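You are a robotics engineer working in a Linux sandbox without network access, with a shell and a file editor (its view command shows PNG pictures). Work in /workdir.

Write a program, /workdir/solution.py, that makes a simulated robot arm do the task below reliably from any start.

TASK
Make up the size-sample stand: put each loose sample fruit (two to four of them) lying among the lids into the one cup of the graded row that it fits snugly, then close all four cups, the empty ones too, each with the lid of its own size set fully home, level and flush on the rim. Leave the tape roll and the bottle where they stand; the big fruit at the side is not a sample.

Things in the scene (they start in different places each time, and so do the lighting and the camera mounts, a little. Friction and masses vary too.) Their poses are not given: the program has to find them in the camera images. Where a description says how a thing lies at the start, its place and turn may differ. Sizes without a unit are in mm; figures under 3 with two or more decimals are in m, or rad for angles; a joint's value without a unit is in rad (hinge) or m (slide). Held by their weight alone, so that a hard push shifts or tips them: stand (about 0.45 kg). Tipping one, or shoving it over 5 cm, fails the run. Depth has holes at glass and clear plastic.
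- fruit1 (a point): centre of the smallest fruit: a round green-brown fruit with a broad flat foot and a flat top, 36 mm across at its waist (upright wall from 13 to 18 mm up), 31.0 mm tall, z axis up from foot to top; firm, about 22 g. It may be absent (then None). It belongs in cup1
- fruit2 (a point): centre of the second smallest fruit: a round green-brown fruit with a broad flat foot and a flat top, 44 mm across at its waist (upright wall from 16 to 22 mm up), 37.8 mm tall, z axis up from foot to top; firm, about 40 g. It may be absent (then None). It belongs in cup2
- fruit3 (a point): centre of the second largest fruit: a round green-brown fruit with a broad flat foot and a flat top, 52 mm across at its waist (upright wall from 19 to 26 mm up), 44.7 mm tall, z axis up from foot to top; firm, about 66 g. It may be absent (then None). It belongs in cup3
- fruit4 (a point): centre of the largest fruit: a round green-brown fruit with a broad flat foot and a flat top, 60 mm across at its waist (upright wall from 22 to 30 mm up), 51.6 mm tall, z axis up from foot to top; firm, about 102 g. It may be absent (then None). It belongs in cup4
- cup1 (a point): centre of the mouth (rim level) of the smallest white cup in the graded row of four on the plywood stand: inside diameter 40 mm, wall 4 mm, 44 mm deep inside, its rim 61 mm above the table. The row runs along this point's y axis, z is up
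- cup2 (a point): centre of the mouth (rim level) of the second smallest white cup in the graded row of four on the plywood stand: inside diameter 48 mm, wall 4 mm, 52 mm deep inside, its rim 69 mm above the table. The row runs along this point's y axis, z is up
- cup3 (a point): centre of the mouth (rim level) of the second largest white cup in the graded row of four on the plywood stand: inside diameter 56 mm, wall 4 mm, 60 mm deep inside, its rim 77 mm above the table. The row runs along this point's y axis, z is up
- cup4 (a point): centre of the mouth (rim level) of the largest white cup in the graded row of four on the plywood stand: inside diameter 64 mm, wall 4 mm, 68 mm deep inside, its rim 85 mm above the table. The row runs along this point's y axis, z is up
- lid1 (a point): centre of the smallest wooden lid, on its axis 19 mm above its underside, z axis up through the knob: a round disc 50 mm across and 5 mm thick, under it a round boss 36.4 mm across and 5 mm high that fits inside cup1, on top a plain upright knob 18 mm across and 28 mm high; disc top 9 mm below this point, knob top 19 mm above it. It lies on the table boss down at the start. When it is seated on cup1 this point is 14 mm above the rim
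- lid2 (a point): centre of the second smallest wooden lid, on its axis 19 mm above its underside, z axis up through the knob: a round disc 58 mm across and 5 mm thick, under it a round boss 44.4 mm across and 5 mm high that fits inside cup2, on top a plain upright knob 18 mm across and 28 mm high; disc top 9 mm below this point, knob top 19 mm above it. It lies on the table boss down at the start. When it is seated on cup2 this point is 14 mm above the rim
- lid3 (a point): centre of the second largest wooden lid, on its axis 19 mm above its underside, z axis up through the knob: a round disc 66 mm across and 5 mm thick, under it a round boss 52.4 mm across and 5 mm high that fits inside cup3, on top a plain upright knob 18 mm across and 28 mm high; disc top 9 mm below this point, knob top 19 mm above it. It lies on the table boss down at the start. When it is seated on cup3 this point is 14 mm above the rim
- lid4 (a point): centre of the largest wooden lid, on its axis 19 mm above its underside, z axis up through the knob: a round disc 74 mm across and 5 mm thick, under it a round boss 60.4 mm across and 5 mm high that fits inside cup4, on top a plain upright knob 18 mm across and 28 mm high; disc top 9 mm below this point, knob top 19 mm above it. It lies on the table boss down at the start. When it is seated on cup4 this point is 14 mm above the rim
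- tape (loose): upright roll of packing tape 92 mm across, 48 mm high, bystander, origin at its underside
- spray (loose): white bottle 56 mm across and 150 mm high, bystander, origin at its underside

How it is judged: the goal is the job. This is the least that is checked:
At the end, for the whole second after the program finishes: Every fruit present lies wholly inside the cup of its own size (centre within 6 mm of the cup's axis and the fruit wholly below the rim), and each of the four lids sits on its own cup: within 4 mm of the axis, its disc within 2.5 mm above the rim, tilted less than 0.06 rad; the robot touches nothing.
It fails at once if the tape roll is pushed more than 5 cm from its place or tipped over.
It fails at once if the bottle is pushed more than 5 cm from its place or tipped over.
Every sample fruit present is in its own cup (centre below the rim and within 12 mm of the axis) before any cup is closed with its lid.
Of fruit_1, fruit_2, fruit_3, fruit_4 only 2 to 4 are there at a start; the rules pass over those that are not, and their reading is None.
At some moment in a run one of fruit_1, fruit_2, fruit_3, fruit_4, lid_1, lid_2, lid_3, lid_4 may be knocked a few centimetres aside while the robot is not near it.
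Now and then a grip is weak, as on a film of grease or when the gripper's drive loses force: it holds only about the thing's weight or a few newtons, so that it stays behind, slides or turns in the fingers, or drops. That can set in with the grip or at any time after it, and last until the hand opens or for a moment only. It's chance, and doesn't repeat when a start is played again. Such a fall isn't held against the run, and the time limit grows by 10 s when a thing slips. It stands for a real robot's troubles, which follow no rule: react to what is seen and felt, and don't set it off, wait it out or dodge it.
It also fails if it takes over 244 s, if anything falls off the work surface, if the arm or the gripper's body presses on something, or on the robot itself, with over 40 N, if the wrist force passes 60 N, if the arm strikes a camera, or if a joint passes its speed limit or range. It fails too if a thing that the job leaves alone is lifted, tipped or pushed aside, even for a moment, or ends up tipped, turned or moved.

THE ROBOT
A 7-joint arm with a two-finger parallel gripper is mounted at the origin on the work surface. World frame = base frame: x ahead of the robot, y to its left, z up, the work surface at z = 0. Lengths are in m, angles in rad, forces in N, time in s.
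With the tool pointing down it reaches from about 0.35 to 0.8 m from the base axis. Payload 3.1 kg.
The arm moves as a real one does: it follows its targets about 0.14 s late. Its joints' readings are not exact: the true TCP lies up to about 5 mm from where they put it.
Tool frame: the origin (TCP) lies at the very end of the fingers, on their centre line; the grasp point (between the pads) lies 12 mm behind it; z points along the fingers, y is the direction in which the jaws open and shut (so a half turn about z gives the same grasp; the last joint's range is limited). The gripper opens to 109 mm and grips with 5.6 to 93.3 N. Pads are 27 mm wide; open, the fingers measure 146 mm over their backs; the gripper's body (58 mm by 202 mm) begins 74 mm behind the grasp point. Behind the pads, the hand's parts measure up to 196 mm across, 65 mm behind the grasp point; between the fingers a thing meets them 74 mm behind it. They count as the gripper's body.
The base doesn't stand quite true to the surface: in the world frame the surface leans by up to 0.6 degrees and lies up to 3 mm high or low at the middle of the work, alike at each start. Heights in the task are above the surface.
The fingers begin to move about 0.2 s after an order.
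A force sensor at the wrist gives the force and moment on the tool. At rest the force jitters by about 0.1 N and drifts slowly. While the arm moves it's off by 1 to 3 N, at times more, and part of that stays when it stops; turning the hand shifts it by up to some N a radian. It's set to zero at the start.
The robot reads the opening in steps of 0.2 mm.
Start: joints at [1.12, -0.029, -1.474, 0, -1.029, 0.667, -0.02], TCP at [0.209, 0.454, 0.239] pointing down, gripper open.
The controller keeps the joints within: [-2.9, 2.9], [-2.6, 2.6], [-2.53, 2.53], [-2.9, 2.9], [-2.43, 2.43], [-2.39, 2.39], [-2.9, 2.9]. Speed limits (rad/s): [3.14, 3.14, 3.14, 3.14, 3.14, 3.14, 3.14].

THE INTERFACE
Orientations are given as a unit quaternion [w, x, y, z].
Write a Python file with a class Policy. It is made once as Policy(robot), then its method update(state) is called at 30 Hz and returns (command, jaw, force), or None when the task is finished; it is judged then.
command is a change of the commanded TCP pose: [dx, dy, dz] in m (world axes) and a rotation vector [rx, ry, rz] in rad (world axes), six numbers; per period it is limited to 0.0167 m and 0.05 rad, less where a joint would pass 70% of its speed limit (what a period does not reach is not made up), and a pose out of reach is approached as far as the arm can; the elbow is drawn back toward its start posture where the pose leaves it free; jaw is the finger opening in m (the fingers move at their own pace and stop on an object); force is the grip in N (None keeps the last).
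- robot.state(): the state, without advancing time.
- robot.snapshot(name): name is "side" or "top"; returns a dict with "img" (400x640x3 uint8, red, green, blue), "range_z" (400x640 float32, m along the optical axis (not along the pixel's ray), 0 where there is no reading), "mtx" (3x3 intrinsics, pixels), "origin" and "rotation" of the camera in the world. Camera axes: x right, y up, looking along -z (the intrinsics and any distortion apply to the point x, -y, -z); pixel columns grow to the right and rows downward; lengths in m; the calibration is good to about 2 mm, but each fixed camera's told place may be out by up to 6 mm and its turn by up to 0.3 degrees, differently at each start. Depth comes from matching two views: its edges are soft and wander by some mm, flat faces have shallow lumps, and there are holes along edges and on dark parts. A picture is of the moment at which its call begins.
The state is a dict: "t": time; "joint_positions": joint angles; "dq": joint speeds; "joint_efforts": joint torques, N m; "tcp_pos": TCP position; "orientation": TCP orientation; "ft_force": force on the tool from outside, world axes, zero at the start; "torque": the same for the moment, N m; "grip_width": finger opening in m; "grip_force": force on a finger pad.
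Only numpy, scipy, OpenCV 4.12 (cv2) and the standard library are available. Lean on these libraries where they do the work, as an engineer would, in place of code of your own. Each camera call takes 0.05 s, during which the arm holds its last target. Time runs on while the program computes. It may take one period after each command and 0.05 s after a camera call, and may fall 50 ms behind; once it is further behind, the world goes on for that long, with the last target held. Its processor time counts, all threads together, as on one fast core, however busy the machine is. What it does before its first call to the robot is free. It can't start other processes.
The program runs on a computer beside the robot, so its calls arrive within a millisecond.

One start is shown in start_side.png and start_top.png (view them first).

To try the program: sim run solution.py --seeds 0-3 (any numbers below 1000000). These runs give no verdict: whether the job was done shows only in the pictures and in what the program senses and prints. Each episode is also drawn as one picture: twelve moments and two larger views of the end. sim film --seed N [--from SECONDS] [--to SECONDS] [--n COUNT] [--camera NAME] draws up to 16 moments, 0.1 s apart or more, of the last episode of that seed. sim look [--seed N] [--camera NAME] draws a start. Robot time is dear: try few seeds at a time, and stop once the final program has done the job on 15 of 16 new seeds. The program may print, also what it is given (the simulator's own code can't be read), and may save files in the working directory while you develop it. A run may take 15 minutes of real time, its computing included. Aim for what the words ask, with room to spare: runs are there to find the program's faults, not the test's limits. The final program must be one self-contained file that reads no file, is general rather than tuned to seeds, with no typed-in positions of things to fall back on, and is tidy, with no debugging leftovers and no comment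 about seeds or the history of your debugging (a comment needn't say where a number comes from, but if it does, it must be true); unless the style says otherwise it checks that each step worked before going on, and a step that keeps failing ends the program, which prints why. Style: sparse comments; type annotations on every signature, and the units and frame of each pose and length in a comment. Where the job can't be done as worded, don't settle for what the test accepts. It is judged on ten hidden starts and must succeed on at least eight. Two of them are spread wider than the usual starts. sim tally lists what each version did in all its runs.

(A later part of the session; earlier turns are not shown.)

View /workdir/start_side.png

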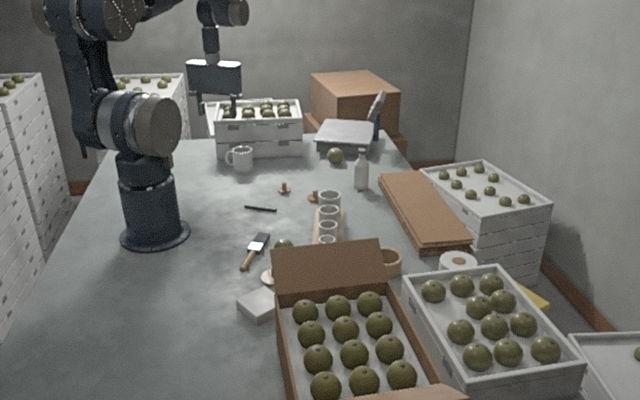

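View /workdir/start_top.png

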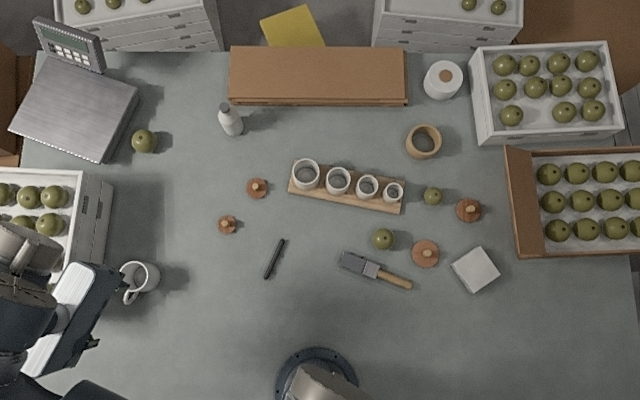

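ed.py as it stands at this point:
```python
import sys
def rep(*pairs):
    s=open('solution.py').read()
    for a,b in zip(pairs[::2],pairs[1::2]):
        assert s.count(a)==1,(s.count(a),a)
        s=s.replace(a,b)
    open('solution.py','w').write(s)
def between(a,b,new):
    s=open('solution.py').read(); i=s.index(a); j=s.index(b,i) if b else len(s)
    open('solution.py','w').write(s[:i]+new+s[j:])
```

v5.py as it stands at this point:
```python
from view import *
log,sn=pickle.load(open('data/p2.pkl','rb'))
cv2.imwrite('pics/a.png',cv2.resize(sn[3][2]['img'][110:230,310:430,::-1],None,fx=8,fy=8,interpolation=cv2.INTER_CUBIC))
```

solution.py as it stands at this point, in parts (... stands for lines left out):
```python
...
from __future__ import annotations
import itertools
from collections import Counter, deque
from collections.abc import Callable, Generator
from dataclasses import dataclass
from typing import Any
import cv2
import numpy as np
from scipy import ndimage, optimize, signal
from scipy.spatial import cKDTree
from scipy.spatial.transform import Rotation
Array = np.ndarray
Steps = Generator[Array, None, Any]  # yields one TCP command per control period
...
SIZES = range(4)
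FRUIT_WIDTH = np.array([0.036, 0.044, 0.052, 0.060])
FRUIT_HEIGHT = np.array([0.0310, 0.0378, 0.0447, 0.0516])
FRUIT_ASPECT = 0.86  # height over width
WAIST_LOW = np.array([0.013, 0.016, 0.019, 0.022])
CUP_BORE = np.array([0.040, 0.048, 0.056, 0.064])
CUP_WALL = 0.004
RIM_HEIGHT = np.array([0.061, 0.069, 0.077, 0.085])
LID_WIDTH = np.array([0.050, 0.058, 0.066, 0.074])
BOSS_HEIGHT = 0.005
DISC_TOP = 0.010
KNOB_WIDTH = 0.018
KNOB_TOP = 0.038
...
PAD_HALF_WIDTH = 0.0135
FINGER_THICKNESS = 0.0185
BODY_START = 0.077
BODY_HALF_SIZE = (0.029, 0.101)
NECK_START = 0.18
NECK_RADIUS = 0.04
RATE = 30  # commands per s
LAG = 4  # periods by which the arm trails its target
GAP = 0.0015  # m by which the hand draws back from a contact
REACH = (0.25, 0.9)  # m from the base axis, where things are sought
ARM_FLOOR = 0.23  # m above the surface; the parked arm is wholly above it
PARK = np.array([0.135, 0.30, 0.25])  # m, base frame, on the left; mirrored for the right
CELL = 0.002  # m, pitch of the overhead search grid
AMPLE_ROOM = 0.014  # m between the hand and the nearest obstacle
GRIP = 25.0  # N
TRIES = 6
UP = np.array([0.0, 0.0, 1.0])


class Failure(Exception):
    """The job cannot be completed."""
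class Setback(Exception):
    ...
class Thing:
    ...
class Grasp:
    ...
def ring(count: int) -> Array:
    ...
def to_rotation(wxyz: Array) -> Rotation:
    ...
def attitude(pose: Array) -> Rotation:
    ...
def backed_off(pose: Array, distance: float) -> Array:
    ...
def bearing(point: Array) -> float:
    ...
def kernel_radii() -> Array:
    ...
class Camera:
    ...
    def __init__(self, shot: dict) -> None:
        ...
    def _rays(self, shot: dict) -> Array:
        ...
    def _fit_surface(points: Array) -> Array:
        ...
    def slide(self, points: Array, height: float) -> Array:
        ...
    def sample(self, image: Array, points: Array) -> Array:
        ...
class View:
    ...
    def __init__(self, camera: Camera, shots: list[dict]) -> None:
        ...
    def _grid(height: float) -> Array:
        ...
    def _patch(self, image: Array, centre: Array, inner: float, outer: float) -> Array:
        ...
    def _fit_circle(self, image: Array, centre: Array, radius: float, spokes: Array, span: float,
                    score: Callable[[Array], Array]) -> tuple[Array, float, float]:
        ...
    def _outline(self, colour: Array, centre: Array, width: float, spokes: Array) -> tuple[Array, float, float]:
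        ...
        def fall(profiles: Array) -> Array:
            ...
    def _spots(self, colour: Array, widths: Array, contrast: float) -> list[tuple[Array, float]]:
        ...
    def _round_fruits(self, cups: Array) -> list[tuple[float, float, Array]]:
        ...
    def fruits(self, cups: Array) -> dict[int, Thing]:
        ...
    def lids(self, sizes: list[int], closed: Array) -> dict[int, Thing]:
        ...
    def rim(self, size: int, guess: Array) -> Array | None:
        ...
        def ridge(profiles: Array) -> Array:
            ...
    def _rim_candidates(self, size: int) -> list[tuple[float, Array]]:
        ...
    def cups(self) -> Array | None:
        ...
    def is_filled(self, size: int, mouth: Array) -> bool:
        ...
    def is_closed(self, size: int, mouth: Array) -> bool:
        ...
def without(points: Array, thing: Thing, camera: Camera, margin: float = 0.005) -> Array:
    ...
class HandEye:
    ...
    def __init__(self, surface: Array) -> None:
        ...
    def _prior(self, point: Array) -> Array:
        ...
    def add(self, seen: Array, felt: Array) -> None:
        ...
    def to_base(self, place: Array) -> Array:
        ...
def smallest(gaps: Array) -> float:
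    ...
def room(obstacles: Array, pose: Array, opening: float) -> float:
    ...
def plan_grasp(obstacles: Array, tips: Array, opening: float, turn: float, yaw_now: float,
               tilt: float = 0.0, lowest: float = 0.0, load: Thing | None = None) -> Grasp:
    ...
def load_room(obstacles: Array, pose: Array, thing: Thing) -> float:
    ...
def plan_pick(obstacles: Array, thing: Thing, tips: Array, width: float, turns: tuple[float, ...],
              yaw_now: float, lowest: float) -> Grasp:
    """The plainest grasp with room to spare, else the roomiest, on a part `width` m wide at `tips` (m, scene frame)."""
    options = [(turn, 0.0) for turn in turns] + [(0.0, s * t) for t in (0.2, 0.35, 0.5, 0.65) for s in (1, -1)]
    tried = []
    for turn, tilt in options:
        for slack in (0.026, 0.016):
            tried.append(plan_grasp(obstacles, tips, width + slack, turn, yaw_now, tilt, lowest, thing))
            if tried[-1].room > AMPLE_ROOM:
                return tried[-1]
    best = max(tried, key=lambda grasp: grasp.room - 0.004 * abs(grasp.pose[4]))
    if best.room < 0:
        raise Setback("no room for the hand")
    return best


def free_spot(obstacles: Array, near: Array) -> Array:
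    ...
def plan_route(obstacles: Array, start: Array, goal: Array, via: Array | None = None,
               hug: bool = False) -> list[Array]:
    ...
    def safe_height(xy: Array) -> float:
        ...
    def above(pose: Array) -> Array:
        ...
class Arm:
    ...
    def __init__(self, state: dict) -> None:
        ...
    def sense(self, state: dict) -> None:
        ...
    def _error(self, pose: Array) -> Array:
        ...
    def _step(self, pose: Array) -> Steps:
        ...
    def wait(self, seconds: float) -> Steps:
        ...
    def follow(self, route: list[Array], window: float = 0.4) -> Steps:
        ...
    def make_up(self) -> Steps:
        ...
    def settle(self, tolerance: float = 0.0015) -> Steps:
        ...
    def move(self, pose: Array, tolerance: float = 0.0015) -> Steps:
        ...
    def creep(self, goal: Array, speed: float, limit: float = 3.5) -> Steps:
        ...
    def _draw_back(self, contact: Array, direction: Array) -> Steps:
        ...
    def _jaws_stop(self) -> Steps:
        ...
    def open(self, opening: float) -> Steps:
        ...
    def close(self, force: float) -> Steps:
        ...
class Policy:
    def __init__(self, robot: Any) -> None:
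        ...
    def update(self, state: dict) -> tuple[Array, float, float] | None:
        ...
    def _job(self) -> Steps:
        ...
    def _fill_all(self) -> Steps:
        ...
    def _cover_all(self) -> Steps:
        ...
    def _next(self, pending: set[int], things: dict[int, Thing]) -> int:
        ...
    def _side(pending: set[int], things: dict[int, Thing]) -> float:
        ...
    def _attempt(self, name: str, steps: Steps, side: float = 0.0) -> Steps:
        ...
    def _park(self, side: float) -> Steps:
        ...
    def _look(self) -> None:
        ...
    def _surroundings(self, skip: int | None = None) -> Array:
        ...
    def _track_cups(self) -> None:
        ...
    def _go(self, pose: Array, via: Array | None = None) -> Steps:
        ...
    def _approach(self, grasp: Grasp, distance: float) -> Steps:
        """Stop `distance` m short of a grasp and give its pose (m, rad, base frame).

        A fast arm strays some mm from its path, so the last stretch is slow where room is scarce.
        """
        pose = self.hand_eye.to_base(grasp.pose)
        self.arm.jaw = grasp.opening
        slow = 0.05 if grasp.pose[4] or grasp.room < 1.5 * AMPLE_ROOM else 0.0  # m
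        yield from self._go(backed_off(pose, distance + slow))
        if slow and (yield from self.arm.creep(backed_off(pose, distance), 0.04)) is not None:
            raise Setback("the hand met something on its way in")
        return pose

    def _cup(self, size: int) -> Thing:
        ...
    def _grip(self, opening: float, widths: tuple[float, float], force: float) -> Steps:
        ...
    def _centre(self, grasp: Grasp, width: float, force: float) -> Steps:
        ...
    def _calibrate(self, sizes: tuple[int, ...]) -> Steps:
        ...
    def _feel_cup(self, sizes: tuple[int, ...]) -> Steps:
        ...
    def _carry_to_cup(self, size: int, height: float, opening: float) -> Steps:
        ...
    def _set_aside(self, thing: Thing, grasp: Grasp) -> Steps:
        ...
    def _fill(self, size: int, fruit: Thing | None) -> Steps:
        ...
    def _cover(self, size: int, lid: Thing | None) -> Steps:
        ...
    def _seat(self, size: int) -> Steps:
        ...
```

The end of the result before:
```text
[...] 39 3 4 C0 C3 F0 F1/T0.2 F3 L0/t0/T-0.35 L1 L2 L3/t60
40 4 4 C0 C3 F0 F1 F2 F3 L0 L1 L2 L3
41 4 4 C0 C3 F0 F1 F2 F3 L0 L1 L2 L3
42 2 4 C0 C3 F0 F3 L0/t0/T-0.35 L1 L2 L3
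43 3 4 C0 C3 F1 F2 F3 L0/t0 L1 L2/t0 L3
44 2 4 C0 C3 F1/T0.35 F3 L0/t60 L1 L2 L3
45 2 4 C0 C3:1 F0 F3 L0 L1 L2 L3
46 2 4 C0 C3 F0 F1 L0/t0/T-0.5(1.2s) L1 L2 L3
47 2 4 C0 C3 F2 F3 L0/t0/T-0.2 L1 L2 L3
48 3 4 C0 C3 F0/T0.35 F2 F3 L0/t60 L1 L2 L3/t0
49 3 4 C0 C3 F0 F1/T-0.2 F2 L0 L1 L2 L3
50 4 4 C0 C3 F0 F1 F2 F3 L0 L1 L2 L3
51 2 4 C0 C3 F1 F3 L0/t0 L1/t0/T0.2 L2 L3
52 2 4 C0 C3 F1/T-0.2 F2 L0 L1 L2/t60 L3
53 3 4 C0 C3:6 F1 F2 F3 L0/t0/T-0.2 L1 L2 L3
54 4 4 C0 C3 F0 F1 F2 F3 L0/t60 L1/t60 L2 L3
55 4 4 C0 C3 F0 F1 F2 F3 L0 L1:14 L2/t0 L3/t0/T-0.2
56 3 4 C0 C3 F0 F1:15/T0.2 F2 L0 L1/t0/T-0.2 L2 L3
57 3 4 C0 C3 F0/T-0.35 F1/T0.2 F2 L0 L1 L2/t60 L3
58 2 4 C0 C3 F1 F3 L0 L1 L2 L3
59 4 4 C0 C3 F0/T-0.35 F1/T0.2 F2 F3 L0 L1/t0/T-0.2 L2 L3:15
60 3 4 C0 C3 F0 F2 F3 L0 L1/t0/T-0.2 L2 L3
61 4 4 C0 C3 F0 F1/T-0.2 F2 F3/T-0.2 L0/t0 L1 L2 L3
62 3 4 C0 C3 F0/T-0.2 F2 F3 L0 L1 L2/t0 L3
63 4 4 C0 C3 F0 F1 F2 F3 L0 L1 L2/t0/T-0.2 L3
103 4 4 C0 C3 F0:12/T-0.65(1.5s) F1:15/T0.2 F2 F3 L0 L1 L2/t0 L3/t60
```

```bash
cd /workdir; python3 - <<'E'
from ed import *
rep("if tried[-1].room > AMPLE_ROOM:","if tried[-1].room > (0.014 if tilt else 0.010):",
"AMPLE_ROOM = 0.014  # m between the hand and the nearest obstacle\n","",
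"grasp.room < 1.5 * AMPLE_ROOM","grasp.room < 0.02")
E
cat > cmp.py <<'E'
import cv2,sys,glob,subprocess,numpy as np,os,re
rows=[]
for s in sys.argv[1:]:
    f=max(glob.glob(f'pics/film_*_{s}.png'),key=os.path.getmtime); e=cv2.imread(f)[675:,:600]
    p=subprocess.run(['sim','look','--seed',s,'--camera','top'],capture_output=True,text=True).stdout.split()[-1]; a=cv2.imread(p)
    sift=cv2.SIFT_create(); k1,d1=sift.detectAndCompute(a,None); k2,d2=sift.detectAndCompute(e,None)
    m=[x for x,y in cv2.BFMatcher().knnMatch(d1,d2,k=2) if x.distance<.75*y.distance]
    H,_=cv2.findHomography(np.float32([k1[x.queryIdx].pt for x in m]),np.float32([k2[x.trainIdx].pt for x in m]),cv2.RANSAC,1.5)
    w=cv2.warpPerspective(a,H,(600,450)); g=lambda x:cv2.cvtColor(x,cv2.COLOR_BGR2GRAY)
    cv2.putText(e,s,(30,90),0,.8,(0,255,255),2)
    rows.append(np.hstack([e[60:380],np.dstack([g(e),g(e),g(w)])[60:380]]))
cv2.imwrite('pics/a.png',np.vstack(rows))
E
sim run solution.py --seeds 103,59,29; python3 cmp.py 103 59 29
```

View /workdir/pics/a.png

```text
seed 103: ran (165.73 s, 3.7 s of it while the program computed)
  peaks (forces smoothed over 0.04 s; joint_speed as a share of its limit): {'wrist_N': 13.19, 'joint_speed': 0.57}
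  printed:
    At 80 s, placing fruit 3: it slipped out of the fingers.
    Fruits [1, 2, 3, 4] are in their cups.
    Lid 4 stands 0.3 mm above its rim.
    Lid 2 stands 0.3 mm above its rim.
    Lid 3 stands 0.3 mm above its rim.
    Lid 1 stands 0.2 mm above its rim.
    Done after 164 s.
seed 59: ran (159.65 s, 3.05 s of it while the program computed)
  peaks (forces smoothed over 0.04 s; joint_speed as a share of its limit): {'wrist_N': 12.16, 'joint_speed': 0.57}
  printed:
    At 31 s, placing fruit 1: it slipped out of the fingers.
    At 48 s, placing fruit 4: it slipped out of the fingers.
    Fruits [1, 2, 3, 4] are in their cups.
    Lid 4 stands 0.2 mm above its rim.
    Lid 1 stands 0.2 mm above its rim.
    Lid 3 stands 0.3 mm above its rim.
    Lid 2 stands 0.3 mm above its rim.
    Done after 158 s.
seed 29: ran (178.65 s, 3.62 s of it while the program computed)
  peaks (forces smoothed over 0.04 s; joint_speed as a share of its limit): {'wrist_N': 14.88, 'joint_speed': 0.56}
  printed:
    Fruits [1, 2, 3, 4] are in their cups.
    Lid 3 stands 0.3 mm above its rim.
    Lid 4 stands 0.2 mm above its rim.
    Lid 1 stands 0.2 mm above its rim.
    Lid 2 stands 0.3 mm above its rim.
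    Done after 177 s.
seed 29 drawn, picture: /workdir/pics/film_83_29.png
seed 59 drawn, picture: /workdir/pics/film_83_59.png
seed 103 drawn, picture: /workdir/pics/film_83_103.png
3 run
```

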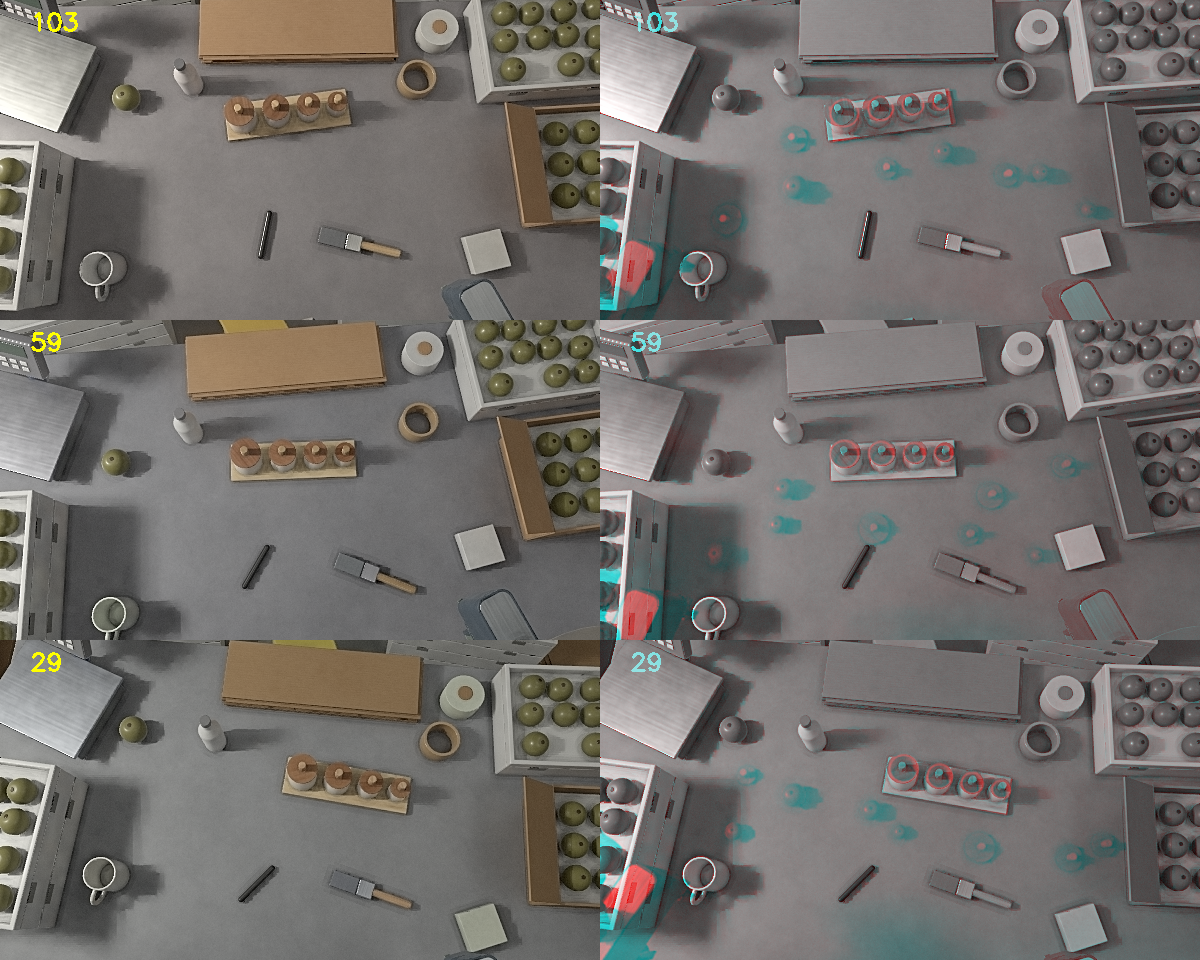

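```bash
cd /workdir; sed -n '1,385p' solution.py; awk 'length>120{print FILENAME": "FNR}' solution.py; python3 - <<'E'
import ast
t=ast.parse(open('/workdir/solution.py').read())
for n in ast.walk(t):
    if isinstance(n,ast.FunctionDef) and (n.returns is None or any(a.annotation is None and a.arg!='self' for a in n.args.args)): print('unannotated',n.name)
E
```

```text
"""Fill the four graded cups with their sample fruits, then close each with its own lid.

Lengths are in m, angles in rad, forces in N, times in s. Sizes are numbered 0 (smallest) to 3.
Base frame: the robot's world frame, as its joint readings give it.
Scene frame: x and y of the world as the top camera tells them, z above the work surface.
Tool frame: origin at the fingertips, z along the fingers, y the way the jaws open.
A pose is [x, y, z, yaw, tilt] of the tool; tilt is about the jaw axis, 0 pointing down.

The forearm hides the hand from the camera, so the two frames are tied together by touch:
a cup at each end of the row is centred between the jaws and then looked at.
"""
from __future__ import annotations

import itertools
from collections import Counter, deque
from collections.abc import Callable, Generator
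from dataclasses import dataclass
from typing import Any

import cv2
import numpy as np
from scipy import ndimage, optimize, signal
from scipy.spatial import cKDTree
from scipy.spatial.transform import Rotation

Array = np.ndarray
Steps = Generator[Array, None, Any]  # yields one TCP command per control period

# The things, in m; heights are above the surface on which each stands.
SIZES = range(4)
FRUIT_WIDTH = np.array([0.036, 0.044, 0.052, 0.060])
FRUIT_HEIGHT = np.array([0.0310, 0.0378, 0.0447, 0.0516])
FRUIT_ASPECT = 0.86  # height over width
WAIST_LOW = np.array([0.013, 0.016, 0.019, 0.022])
CUP_BORE = np.array([0.040, 0.048, 0.056, 0.064])
CUP_WALL = 0.004
RIM_HEIGHT = np.array([0.061, 0.069, 0.077, 0.085])
LID_WIDTH = np.array([0.050, 0.058, 0.066, 0.074])
BOSS_HEIGHT = 0.005
DISC_TOP = 0.010
KNOB_WIDTH = 0.018
KNOB_TOP = 0.038

# The hand, in m, tool frame.
PAD_HALF_WIDTH = 0.0135
FINGER_THICKNESS = 0.0185
BODY_START = 0.077
BODY_HALF_SIZE = (0.029, 0.101)
NECK_START = 0.18
NECK_RADIUS = 0.04

RATE = 30  # commands per s
LAG = 4  # periods by which the arm trails its target
GAP = 0.0015  # m by which the hand draws back from a contact
REACH = (0.25, 0.9)  # m from the base axis, where things are sought
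ARM_FLOOR = 0.23  # m above the surface; the parked arm is wholly above it
PARK = np.array([0.135, 0.30, 0.25])  # m, base frame, on the left; mirrored for the right
CELL = 0.002  # m, pitch of the overhead search grid
GRIP = 25.0  # N
TRIES = 6
UP = np.array([0.0, 0.0, 1.0])


class Failure(Exception):
    """The job cannot be completed."""


class Setback(Exception):
    """A step went wrong and is worth another try after a fresh look."""


@dataclass
class Thing:
    size: int
    foot: Array  # centre of its underside, m, scene frame
    width: float  # m
    height: float  # m


@dataclass
class Grasp:
    pose: Array  # m and rad, scene frame
    turn: float  # rad of free yaw from this pose on, for a second, crosswise grip
    opening: float  # m
    room: float  # m between the hand and the nearest obstacle


def ring(count: int) -> Array:
    """Unit vectors spread evenly round the z axis."""
    angle = np.linspace(0, 2 * np.pi, count, endpoint=False)
    return np.c_[np.cos(angle), np.sin(angle), np.zeros(count)]


def to_rotation(wxyz: Array) -> Rotation:
    return Rotation.from_quat(np.roll(wxyz, -1))


def attitude(pose: Array) -> Rotation:
    return Rotation.from_euler("ZY", [pose[3], np.pi + pose[4]])


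def backed_off(pose: Array, distance: float) -> Array:
    """The pose `distance` m further back along the fingers, in the same frame."""
    return pose - np.r_[attitude(pose).apply(UP) * distance, 0, 0]


def bearing(point: Array) -> float:
    """Direction (rad) of a point as seen from the base axis."""
    return float(np.arctan2(point[1], point[0]))


def kernel_radii() -> Array:
    """Distance (m) of each cell of a filter kernel from its middle."""
    offsets = np.arange(-24, 25) * CELL
    return np.hypot(*np.meshgrid(offsets, offsets))


class Camera:
    """The top camera, levelled on the work surface."""

    def __init__(self, shot: dict) -> None:
        self.mtx = shot["mtx"]
        self.origin = np.array(shot["origin"], float)  # m, scene frame once levelled
        self.axes = to_rotation(shot["rotation"]).as_matrix() @ np.diag([1.0, -1.0, -1.0])
        self.surface = self._fit_surface(self.origin + self._rays(shot) * shot["range_z"][..., None])
        shear = np.eye(3)
        shear[2, :2] = -self.surface[:2]
        self.origin = shear @ self.origin - self.surface[2] * UP
        self.axes = shear @ self.axes
        self.rays = self._rays(shot).astype(np.float32)  # m per m of depth, scene frame

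    def _rays(self, shot: dict) -> Array:
        row, col = np.indices(shot["range_z"].shape)
        return np.dstack([col, row, np.ones_like(col)]) @ (self.axes @ np.linalg.inv(self.mtx)).T

    @staticmethod
    def _fit_surface(points: Array) -> Array:
        """(a, b, c) of the surface z = a x + b y + c, from points in m in the world as the camera tells it."""
        points = points[::2, ::2].reshape(-1, 3)
        points = points[(np.abs(points[:, 2]) < 0.025) & (np.hypot(*points[:, :2].T) < 0.7)]
        design = np.c_[points[:, :2], np.ones(len(points))]
        keep = np.ones(len(points), bool)
        for band in (0.008, 0.005, 0.004, 0.004):
            plane = np.linalg.lstsq(design[keep], points[keep, 2], rcond=None)[0]
            keep = np.abs(design @ plane - points[:, 2]) < band
        return plane

    def slide(self, points: Array, height: float) -> Array:
        """Scene-frame points (m) moved along their lines of sight to `height` m above the surface."""
        rays = points - self.origin
        return self.origin + rays * (height - self.origin[2]) / rays[..., 2:]

    def sample(self, image: Array, points: Array) -> Array:
        """Image values at a 2-D array of scene-frame points (m)."""
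        pixels = (points - self.origin) @ (self.mtx @ np.linalg.inv(self.axes)).T
        return cv2.remap(image, (pixels[..., :2] / pixels[..., 2:]).astype(np.float32), None, cv2.INTER_CUBIC)


class View:
    """A few top pictures averaged, and what can be found in them. All points: m, scene frame."""

    def __init__(self, camera: Camera, shots: list[dict]) -> None:
        self.camera = camera
        depths = np.array([shot["range_z"] for shot in shots])
        readings = (depths > 0).sum(0)
        depth = (depths.sum(0) / np.maximum(readings, 1)).astype(np.float32)
        points = camera.rays * depth[..., None] + camera.origin.astype(np.float32)
        self.height = cv2.medianBlur(np.where(readings > 0, points[..., 2], 0), 3)
        radius = np.hypot(points[..., 0], points[..., 1])
        arm = cv2.dilate((self.height > ARM_FLOOR).astype(np.uint8), np.ones((9, 9), np.uint8)) > 0
        usable = (readings > 0) & ~arm & (radius > 0.2) & (radius < 1.0)
        self.obstacles = points[usable & (self.height > 0.006)]

        rgb = np.mean([shot["img"] for shot in shots], 0, dtype=np.float32)
        table = np.median(rgb[usable & (np.abs(self.height) < 0.003)][::7], 0)
        red, green, blue = cv2.split(rgb / table)
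        self.grey = 0.3 * red + 0.59 * green + 0.11 * blue
        self.shade = cv2.GaussianBlur(self.grey, None, 1.5) + 0.02
        self.orange = (red - green) / self.shade
        self.olive = (green - blue) / self.shade - 0.7 * np.maximum(self.orange, 0)

    @staticmethod
    def _grid(height: float) -> Array:
        x, y = np.meshgrid(np.arange(0.15, REACH[1], CELL), np.arange(-0.64, 0.64, CELL), indexing="ij")
        return np.dstack([x, y, np.full_like(x, height)])

    def _patch(self, image: Array, centre: Array, inner: float, outer: float) -> Array:
        """Image values on a level annulus with these radii (m)."""
        return self.camera.sample(image, centre + ring(24)[:, None] * np.linspace(inner, outer, 5)[:, None])

    def _fit_circle(self, image: Array, centre: Array, radius: float, spokes: Array, span: float,
                    score: Callable[[Array], Array]) -> tuple[Array, float, float]:
        """Circle through the best-scoring point of each spoke, sought within `span` m of `radius` m.

        Gives its centre, its radius (m) and the share of spokes that agree with it.
        """
        steps = radius + np.arange(-span - 0.002, span + 0.002, 0.0002)
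        profiles = self.camera.sample(image, centre + spokes[:, None] * steps[:, None])
        edge = steps[10:-10][score(profiles)[:, 10:-10].argmax(1)]
        plane = spokes[[0, len(spokes) // 4]]
        marks = edge[:, None] * spokes @ plane.T
        fit = optimize.least_squares(lambda c: np.hypot(*(marks - c[:2]).T) - c[2], [0, 0, np.median(edge)],
                                     loss="cauchy", f_scale=0.0007, x_scale=0.001, ftol=1e-4)
        return centre + fit.x[:2] @ plane, float(fit.x[2]), float(np.mean(np.abs(fit.fun) < 0.0015))

    def _outline(self, colour: Array, centre: Array, width: float, spokes: Array) -> tuple[Array, float, float]:
        """Centre, width (m) and roundness (0 to 1) of a coloured patch."""
        def fall(profiles: Array) -> Array:
            return -ndimage.gaussian_filter1d(profiles, 6, order=1, mode="nearest")

        chroma, radius = colour * self.shade, width / 2
        for span in (0.009, 0.006):
            centre, radius, share = self._fit_circle(chroma, centre, radius, spokes, span, fall)
        return centre, 2 * radius, share

    def _spots(self, colour: Array, widths: Array, contrast: float) -> list[tuple[Array, float]]:
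        """Rough centre and width (m) of each round patch that stands out in a colour."""
        grid = self._grid(0.015)
        image = self.camera.sample(colour, grid)
        radii = kernel_radii()
        responses = []
        for width in widths:
            inside = (radii < width / 2) & (radii > width / 2 - 0.012)
            outside = (radii > width / 2) & (radii < width / 2 + 0.010)
            responses.append(cv2.filter2D(image, -1, inside / inside.sum() - outside / outside.sum()))
        best = np.max(responses, 0)
        peaks = (best == cv2.dilate(best, np.ones((15, 15)))) & (best > contrast)
        spots = zip(grid[peaks], widths[np.argmax(responses, 0)[peaks]])
        return [(centre, width) for centre, width in spots if REACH[0] < np.hypot(*centre[:2]) < REACH[1]]

    def _round_fruits(self, cups: Array) -> list[tuple[float, float, Array]]:
        """Width (m), height of the foot (m) and centre of each fruit on the surface or on the stand."""
        found = []
        for centre, width in self._spots(self.olive, np.r_[FRUIT_WIDTH, 0.068], 0.05):
            top = float(np.percentile(self._patch(self.height, centre, 0, 0.35 * width), 90)) + 0.001
            centre = self.camera.slide(centre, max(top - FRUIT_ASPECT * width / 2, top / 2))
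            to_cups = np.hypot(*(cups - centre)[:, :2].T)
            beside = 0.024 < top < 0.075 and np.all(to_cups > (CUP_BORE + width) / 2)
            if not beside and not np.any((to_cups < 0.025) & (top > RIM_HEIGHT + 0.003)):
                continue
            facing = Rotation.align_vectors([self.camera.origin - centre], [UP])[0]
            centre, width, share = self._outline(self.olive, centre, width, facing.apply(ring(64)))
            width += 0.0045  # the colour fades on the dark limb
            base = top - FRUIT_ASPECT * width
            if base < 0.011:
                width, base = (width + top / FRUIT_ASPECT) / 2, 0.0
            colour = np.median(self._patch(self.olive, centre, 0, 0.35 * width))
            if share > 0.52 and colour > 0.12 and width > FRUIT_WIDTH[0] - 0.005:
                found.append((width, base, centre))
        return sorted(found, key=lambda fruit: fruit[0])

    def fruits(self, cups: Array) -> dict[int, Thing]:
        """The sample fruits that lie loose, by size."""
        seen = self._round_fruits(cups)
        if seen and seen[-1][0] > FRUIT_WIDTH[3] + 0.0025:
            seen.pop()  # the big fruit
        found = {}
        for width, base, centre in sorted(seen, key=lambda fruit: -np.abs(FRUIT_WIDTH - fruit[0]).min()):
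            size = int(np.abs(FRUIT_WIDTH - width).argmin())
            if width < FRUIT_WIDTH[3] + 0.005:
                foot = self.camera.slide(centre, base + FRUIT_HEIGHT[size] / 2) - UP * FRUIT_HEIGHT[size] / 2
                found[size] = Thing(size, foot, FRUIT_WIDTH[size], FRUIT_HEIGHT[size])
        return found

    def lids(self, sizes: list[int], closed: Array) -> dict[int, Thing]:
        """The lids of these sizes that lie knob up, by size; those on the `closed` mouths are passed over."""
        seen = []
        for centre, width in self._spots(self.orange, LID_WIDTH, 0.07):
            base = float(np.median(self._patch(self.height, centre, width / 2 - 0.009, width / 2 - 0.004))) - DISC_TOP
            base = base if base > 0.007 else 0.0
            if base > 0.1:
                continue
            middle = base + (BOSS_HEIGHT + DISC_TOP) / 2
            centre, width, share = self._outline(self.orange, self.camera.slide(centre, middle), width, ring(64))
            foot = np.r_[centre[:2], base]
            knob = np.percentile(self._patch(self.height, foot + UP * 0.03, 0, 0.008), 80) - base
            if share > 0.58 and knob > 0.022 and np.all(np.hypot(*(closed - foot)[:, :2].T) > 0.02):
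                seen.append((width, foot))
        misfit = np.abs(np.array([width for width, _ in seen])[:, None] - LID_WIDTH[sizes])
        pairs = zip(*optimize.linear_sum_assignment(np.minimum(misfit, 0.008) ** 2))
        limit = 0.007 if len(seen) >= len(sizes) else 0.004  # m; with all in view their order settles it
        return {sizes[k]: Thing(sizes[k], seen[i][1], LID_WIDTH[sizes[k]], KNOB_TOP)
                for i, k in pairs if misfit[i, k] < limit}

    def rim(self, size: int, guess: Array) -> Array | None:
        """Centre of a cup's mouth near a guess, or None if no open rim shows there."""
        def ridge(profiles: Array) -> Array:
            return -ndimage.gaussian_filter1d(profiles - profiles.mean(1, keepdims=True), 6, order=2, mode="nearest")

        radius = (CUP_BORE[size] + CUP_WALL) / 2
        for span in (0.005, 0.003):
            guess, seen, share = self._fit_circle(self.grey, guess, radius, ring(96), span, ridge)
        return guess if share > 0.75 and abs(seen - radius) < 0.0012 else None

    def _rim_candidates(self, size: int) -> list[tuple[float, Array]]:
        """Strength and centre of the best bright, raised rings of a cup's size."""
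        grid = self._grid(RIM_HEIGHT[size])
        grey = self.camera.sample(self.grey, grid)
        height = self.camera.sample(cv2.dilate(self.height, np.ones((5, 5))), grid)
        ridge = np.clip(grey - cv2.GaussianBlur(grey, None, 2), -0.1, 0.1) * (np.abs(height - RIM_HEIGHT[size]) < 0.025)
        kernel = np.exp(-((kernel_radii() - (CUP_BORE[size] + CUP_WALL) / 2) / CELL) ** 2)
        response = cv2.filter2D(ridge, -1, kernel / kernel.sum())
        peaks = response == cv2.dilate(response, np.ones((15, 15)))
        best = np.argsort(-response[peaks])[:6]
        return list(zip(response[peaks][best], grid[peaks][best]))

    def cups(self) -> Array | None:
        """Centres of the four open mouths: the strongest graded row of rims, if there is one."""
        choices = itertools.product(*(self._rim_candidates(size) for size in SIZES))
        for choice in sorted(choices, key=lambda rings: -sum(strength for strength, _ in rings)):
            row = np.array([centre for _, centre in choice])
            gaps = np.diff(row[:, :2], axis=0)
            lengths = np.hypot(*gaps.T)
            if np.all((lengths > 0.05) & (lengths < 0.13)) and np.ptp(gaps / lengths[:, None], axis=0).max() < 0.12:
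                rims = [self.rim(size, row[size]) for size in SIZES]
                return None if any(rim is None for rim in rims) else np.array(rims)
        return None

    def is_filled(self, size: int, mouth: Array) -> bool:
        """Whether a fruit shows inside this cup, below its rim."""
        inside = mouth - UP * 0.008
        colour = np.percentile(self._patch(self.olive, inside, 0, 0.3 * CUP_BORE[size]), 60)
        depth = mouth[2] - np.median(self._patch(self.height, inside, 0, 0.15 * CUP_BORE[size]))
        return bool(colour > 0.11 and 0.002 < depth < 0.034)

    def is_closed(self, size: int, mouth: Array) -> bool:
        """Whether a lid shows all round this cup's mouth."""
        disc = mouth + UP * (DISC_TOP - BOSS_HEIGHT)
        spokes = self._patch(self.orange, disc, 0.3 * CUP_BORE[size], 0.42 * CUP_BORE[size]).mean(1)
        return bool(np.percentile(spokes, 10) > 0.1)


def without(points: Array, thing: Thing, camera: Camera, margin: float = 0.005) -> Array:
    """Scene-frame points (m) less those of one thing, whose soft depth edge trails away from the camera."""
    own = np.zeros(len(points), bool)
    for height in thing.foot[2] + np.array([0.15, 0.55, 0.9]) * thing.height:
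        own |= np.hypot(*(camera.slide(points, height) - thing.foot)[:, :2].T) < thing.width / 2 + margin
    return points[~own | (points[:, 2] > thing.foot[2] + thing.height + 0.012)]


class HandEye:
    """Maps the scene frame to the base frame by a regularised fit to the offsets found by touch.

    With x + iy as a complex number, a linear fit is a shift, a turn and a change of scale.
    """

    def __init__(self, surface: Array) -> None:
        self.surface = surface
        self.seen: list[Array] = []  # m, scene frame
        self.offsets: list[Array] = []  # m, base frame

    def _prior(self, point: Array) -> Array:
        return point + UP * (self.surface @ [point[0], point[1], 1])

    def add(self, seen: Array, felt: Array) -> None:
        """Note that a scene-frame point lies at `felt` in the base frame (both m)."""
        self.seen.append(seen.copy())
        self.offsets.append(felt - self._prior(seen))

    def to_base(self, place: Array) -> Array:
        """A scene-frame point or pose in the base frame (m, rad)."""
        point = self._prior(place[:3])
        if self.seen:
            sites = np.array(self.seen + [place[:3]]) @ [1, 1j, 0]
            sites -= sites[:-1].mean()
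            covariance = 0.01 ** 2 + 0.005 ** 2 * np.outer(sites.conj(), sites)
            noise = 0.0003 ** 2 * np.eye(len(self.seen))
            weights = np.linalg.solve(covariance[:-1, :-1] + noise, covariance[:-1, -1])
            shift = weights @ self.offsets @ [1, 1j, 0]
            point = point + [shift.real, shift.imag, weights.real @ self.offsets @ UP]
        return np.r_[point, place[3:]]


def smallest(gaps: Array) -> float:
    """The third smallest gap (m), so as to ride over stray points."""
    return float(np.partition(np.r_[gaps, 1, 1, 1], 2)[2])


def room(obstacles: Array, pose: Array, opening: float) -> float:
    """Sideways gap (m) that the hand keeps as it comes along its fingers to a pose (m, rad, scene frame)."""
    # Depth rounds off top edges, so obstacles are taken to be a little taller than they look.
    local = (obstacles + UP * 0.007 - pose[:3]) @ attitude(pose).as_matrix()
    x, y, behind = np.abs(local[:, 0]), np.abs(local[:, 1]), -local[:, 2]
    parts = ((0.0, PAD_HALF_WIDTH, opening / 2 + FINGER_THICKNESS),
             (BODY_START - 0.008, BODY_HALF_SIZE[0] + 0.004, BODY_HALF_SIZE[1] + 0.004),
```

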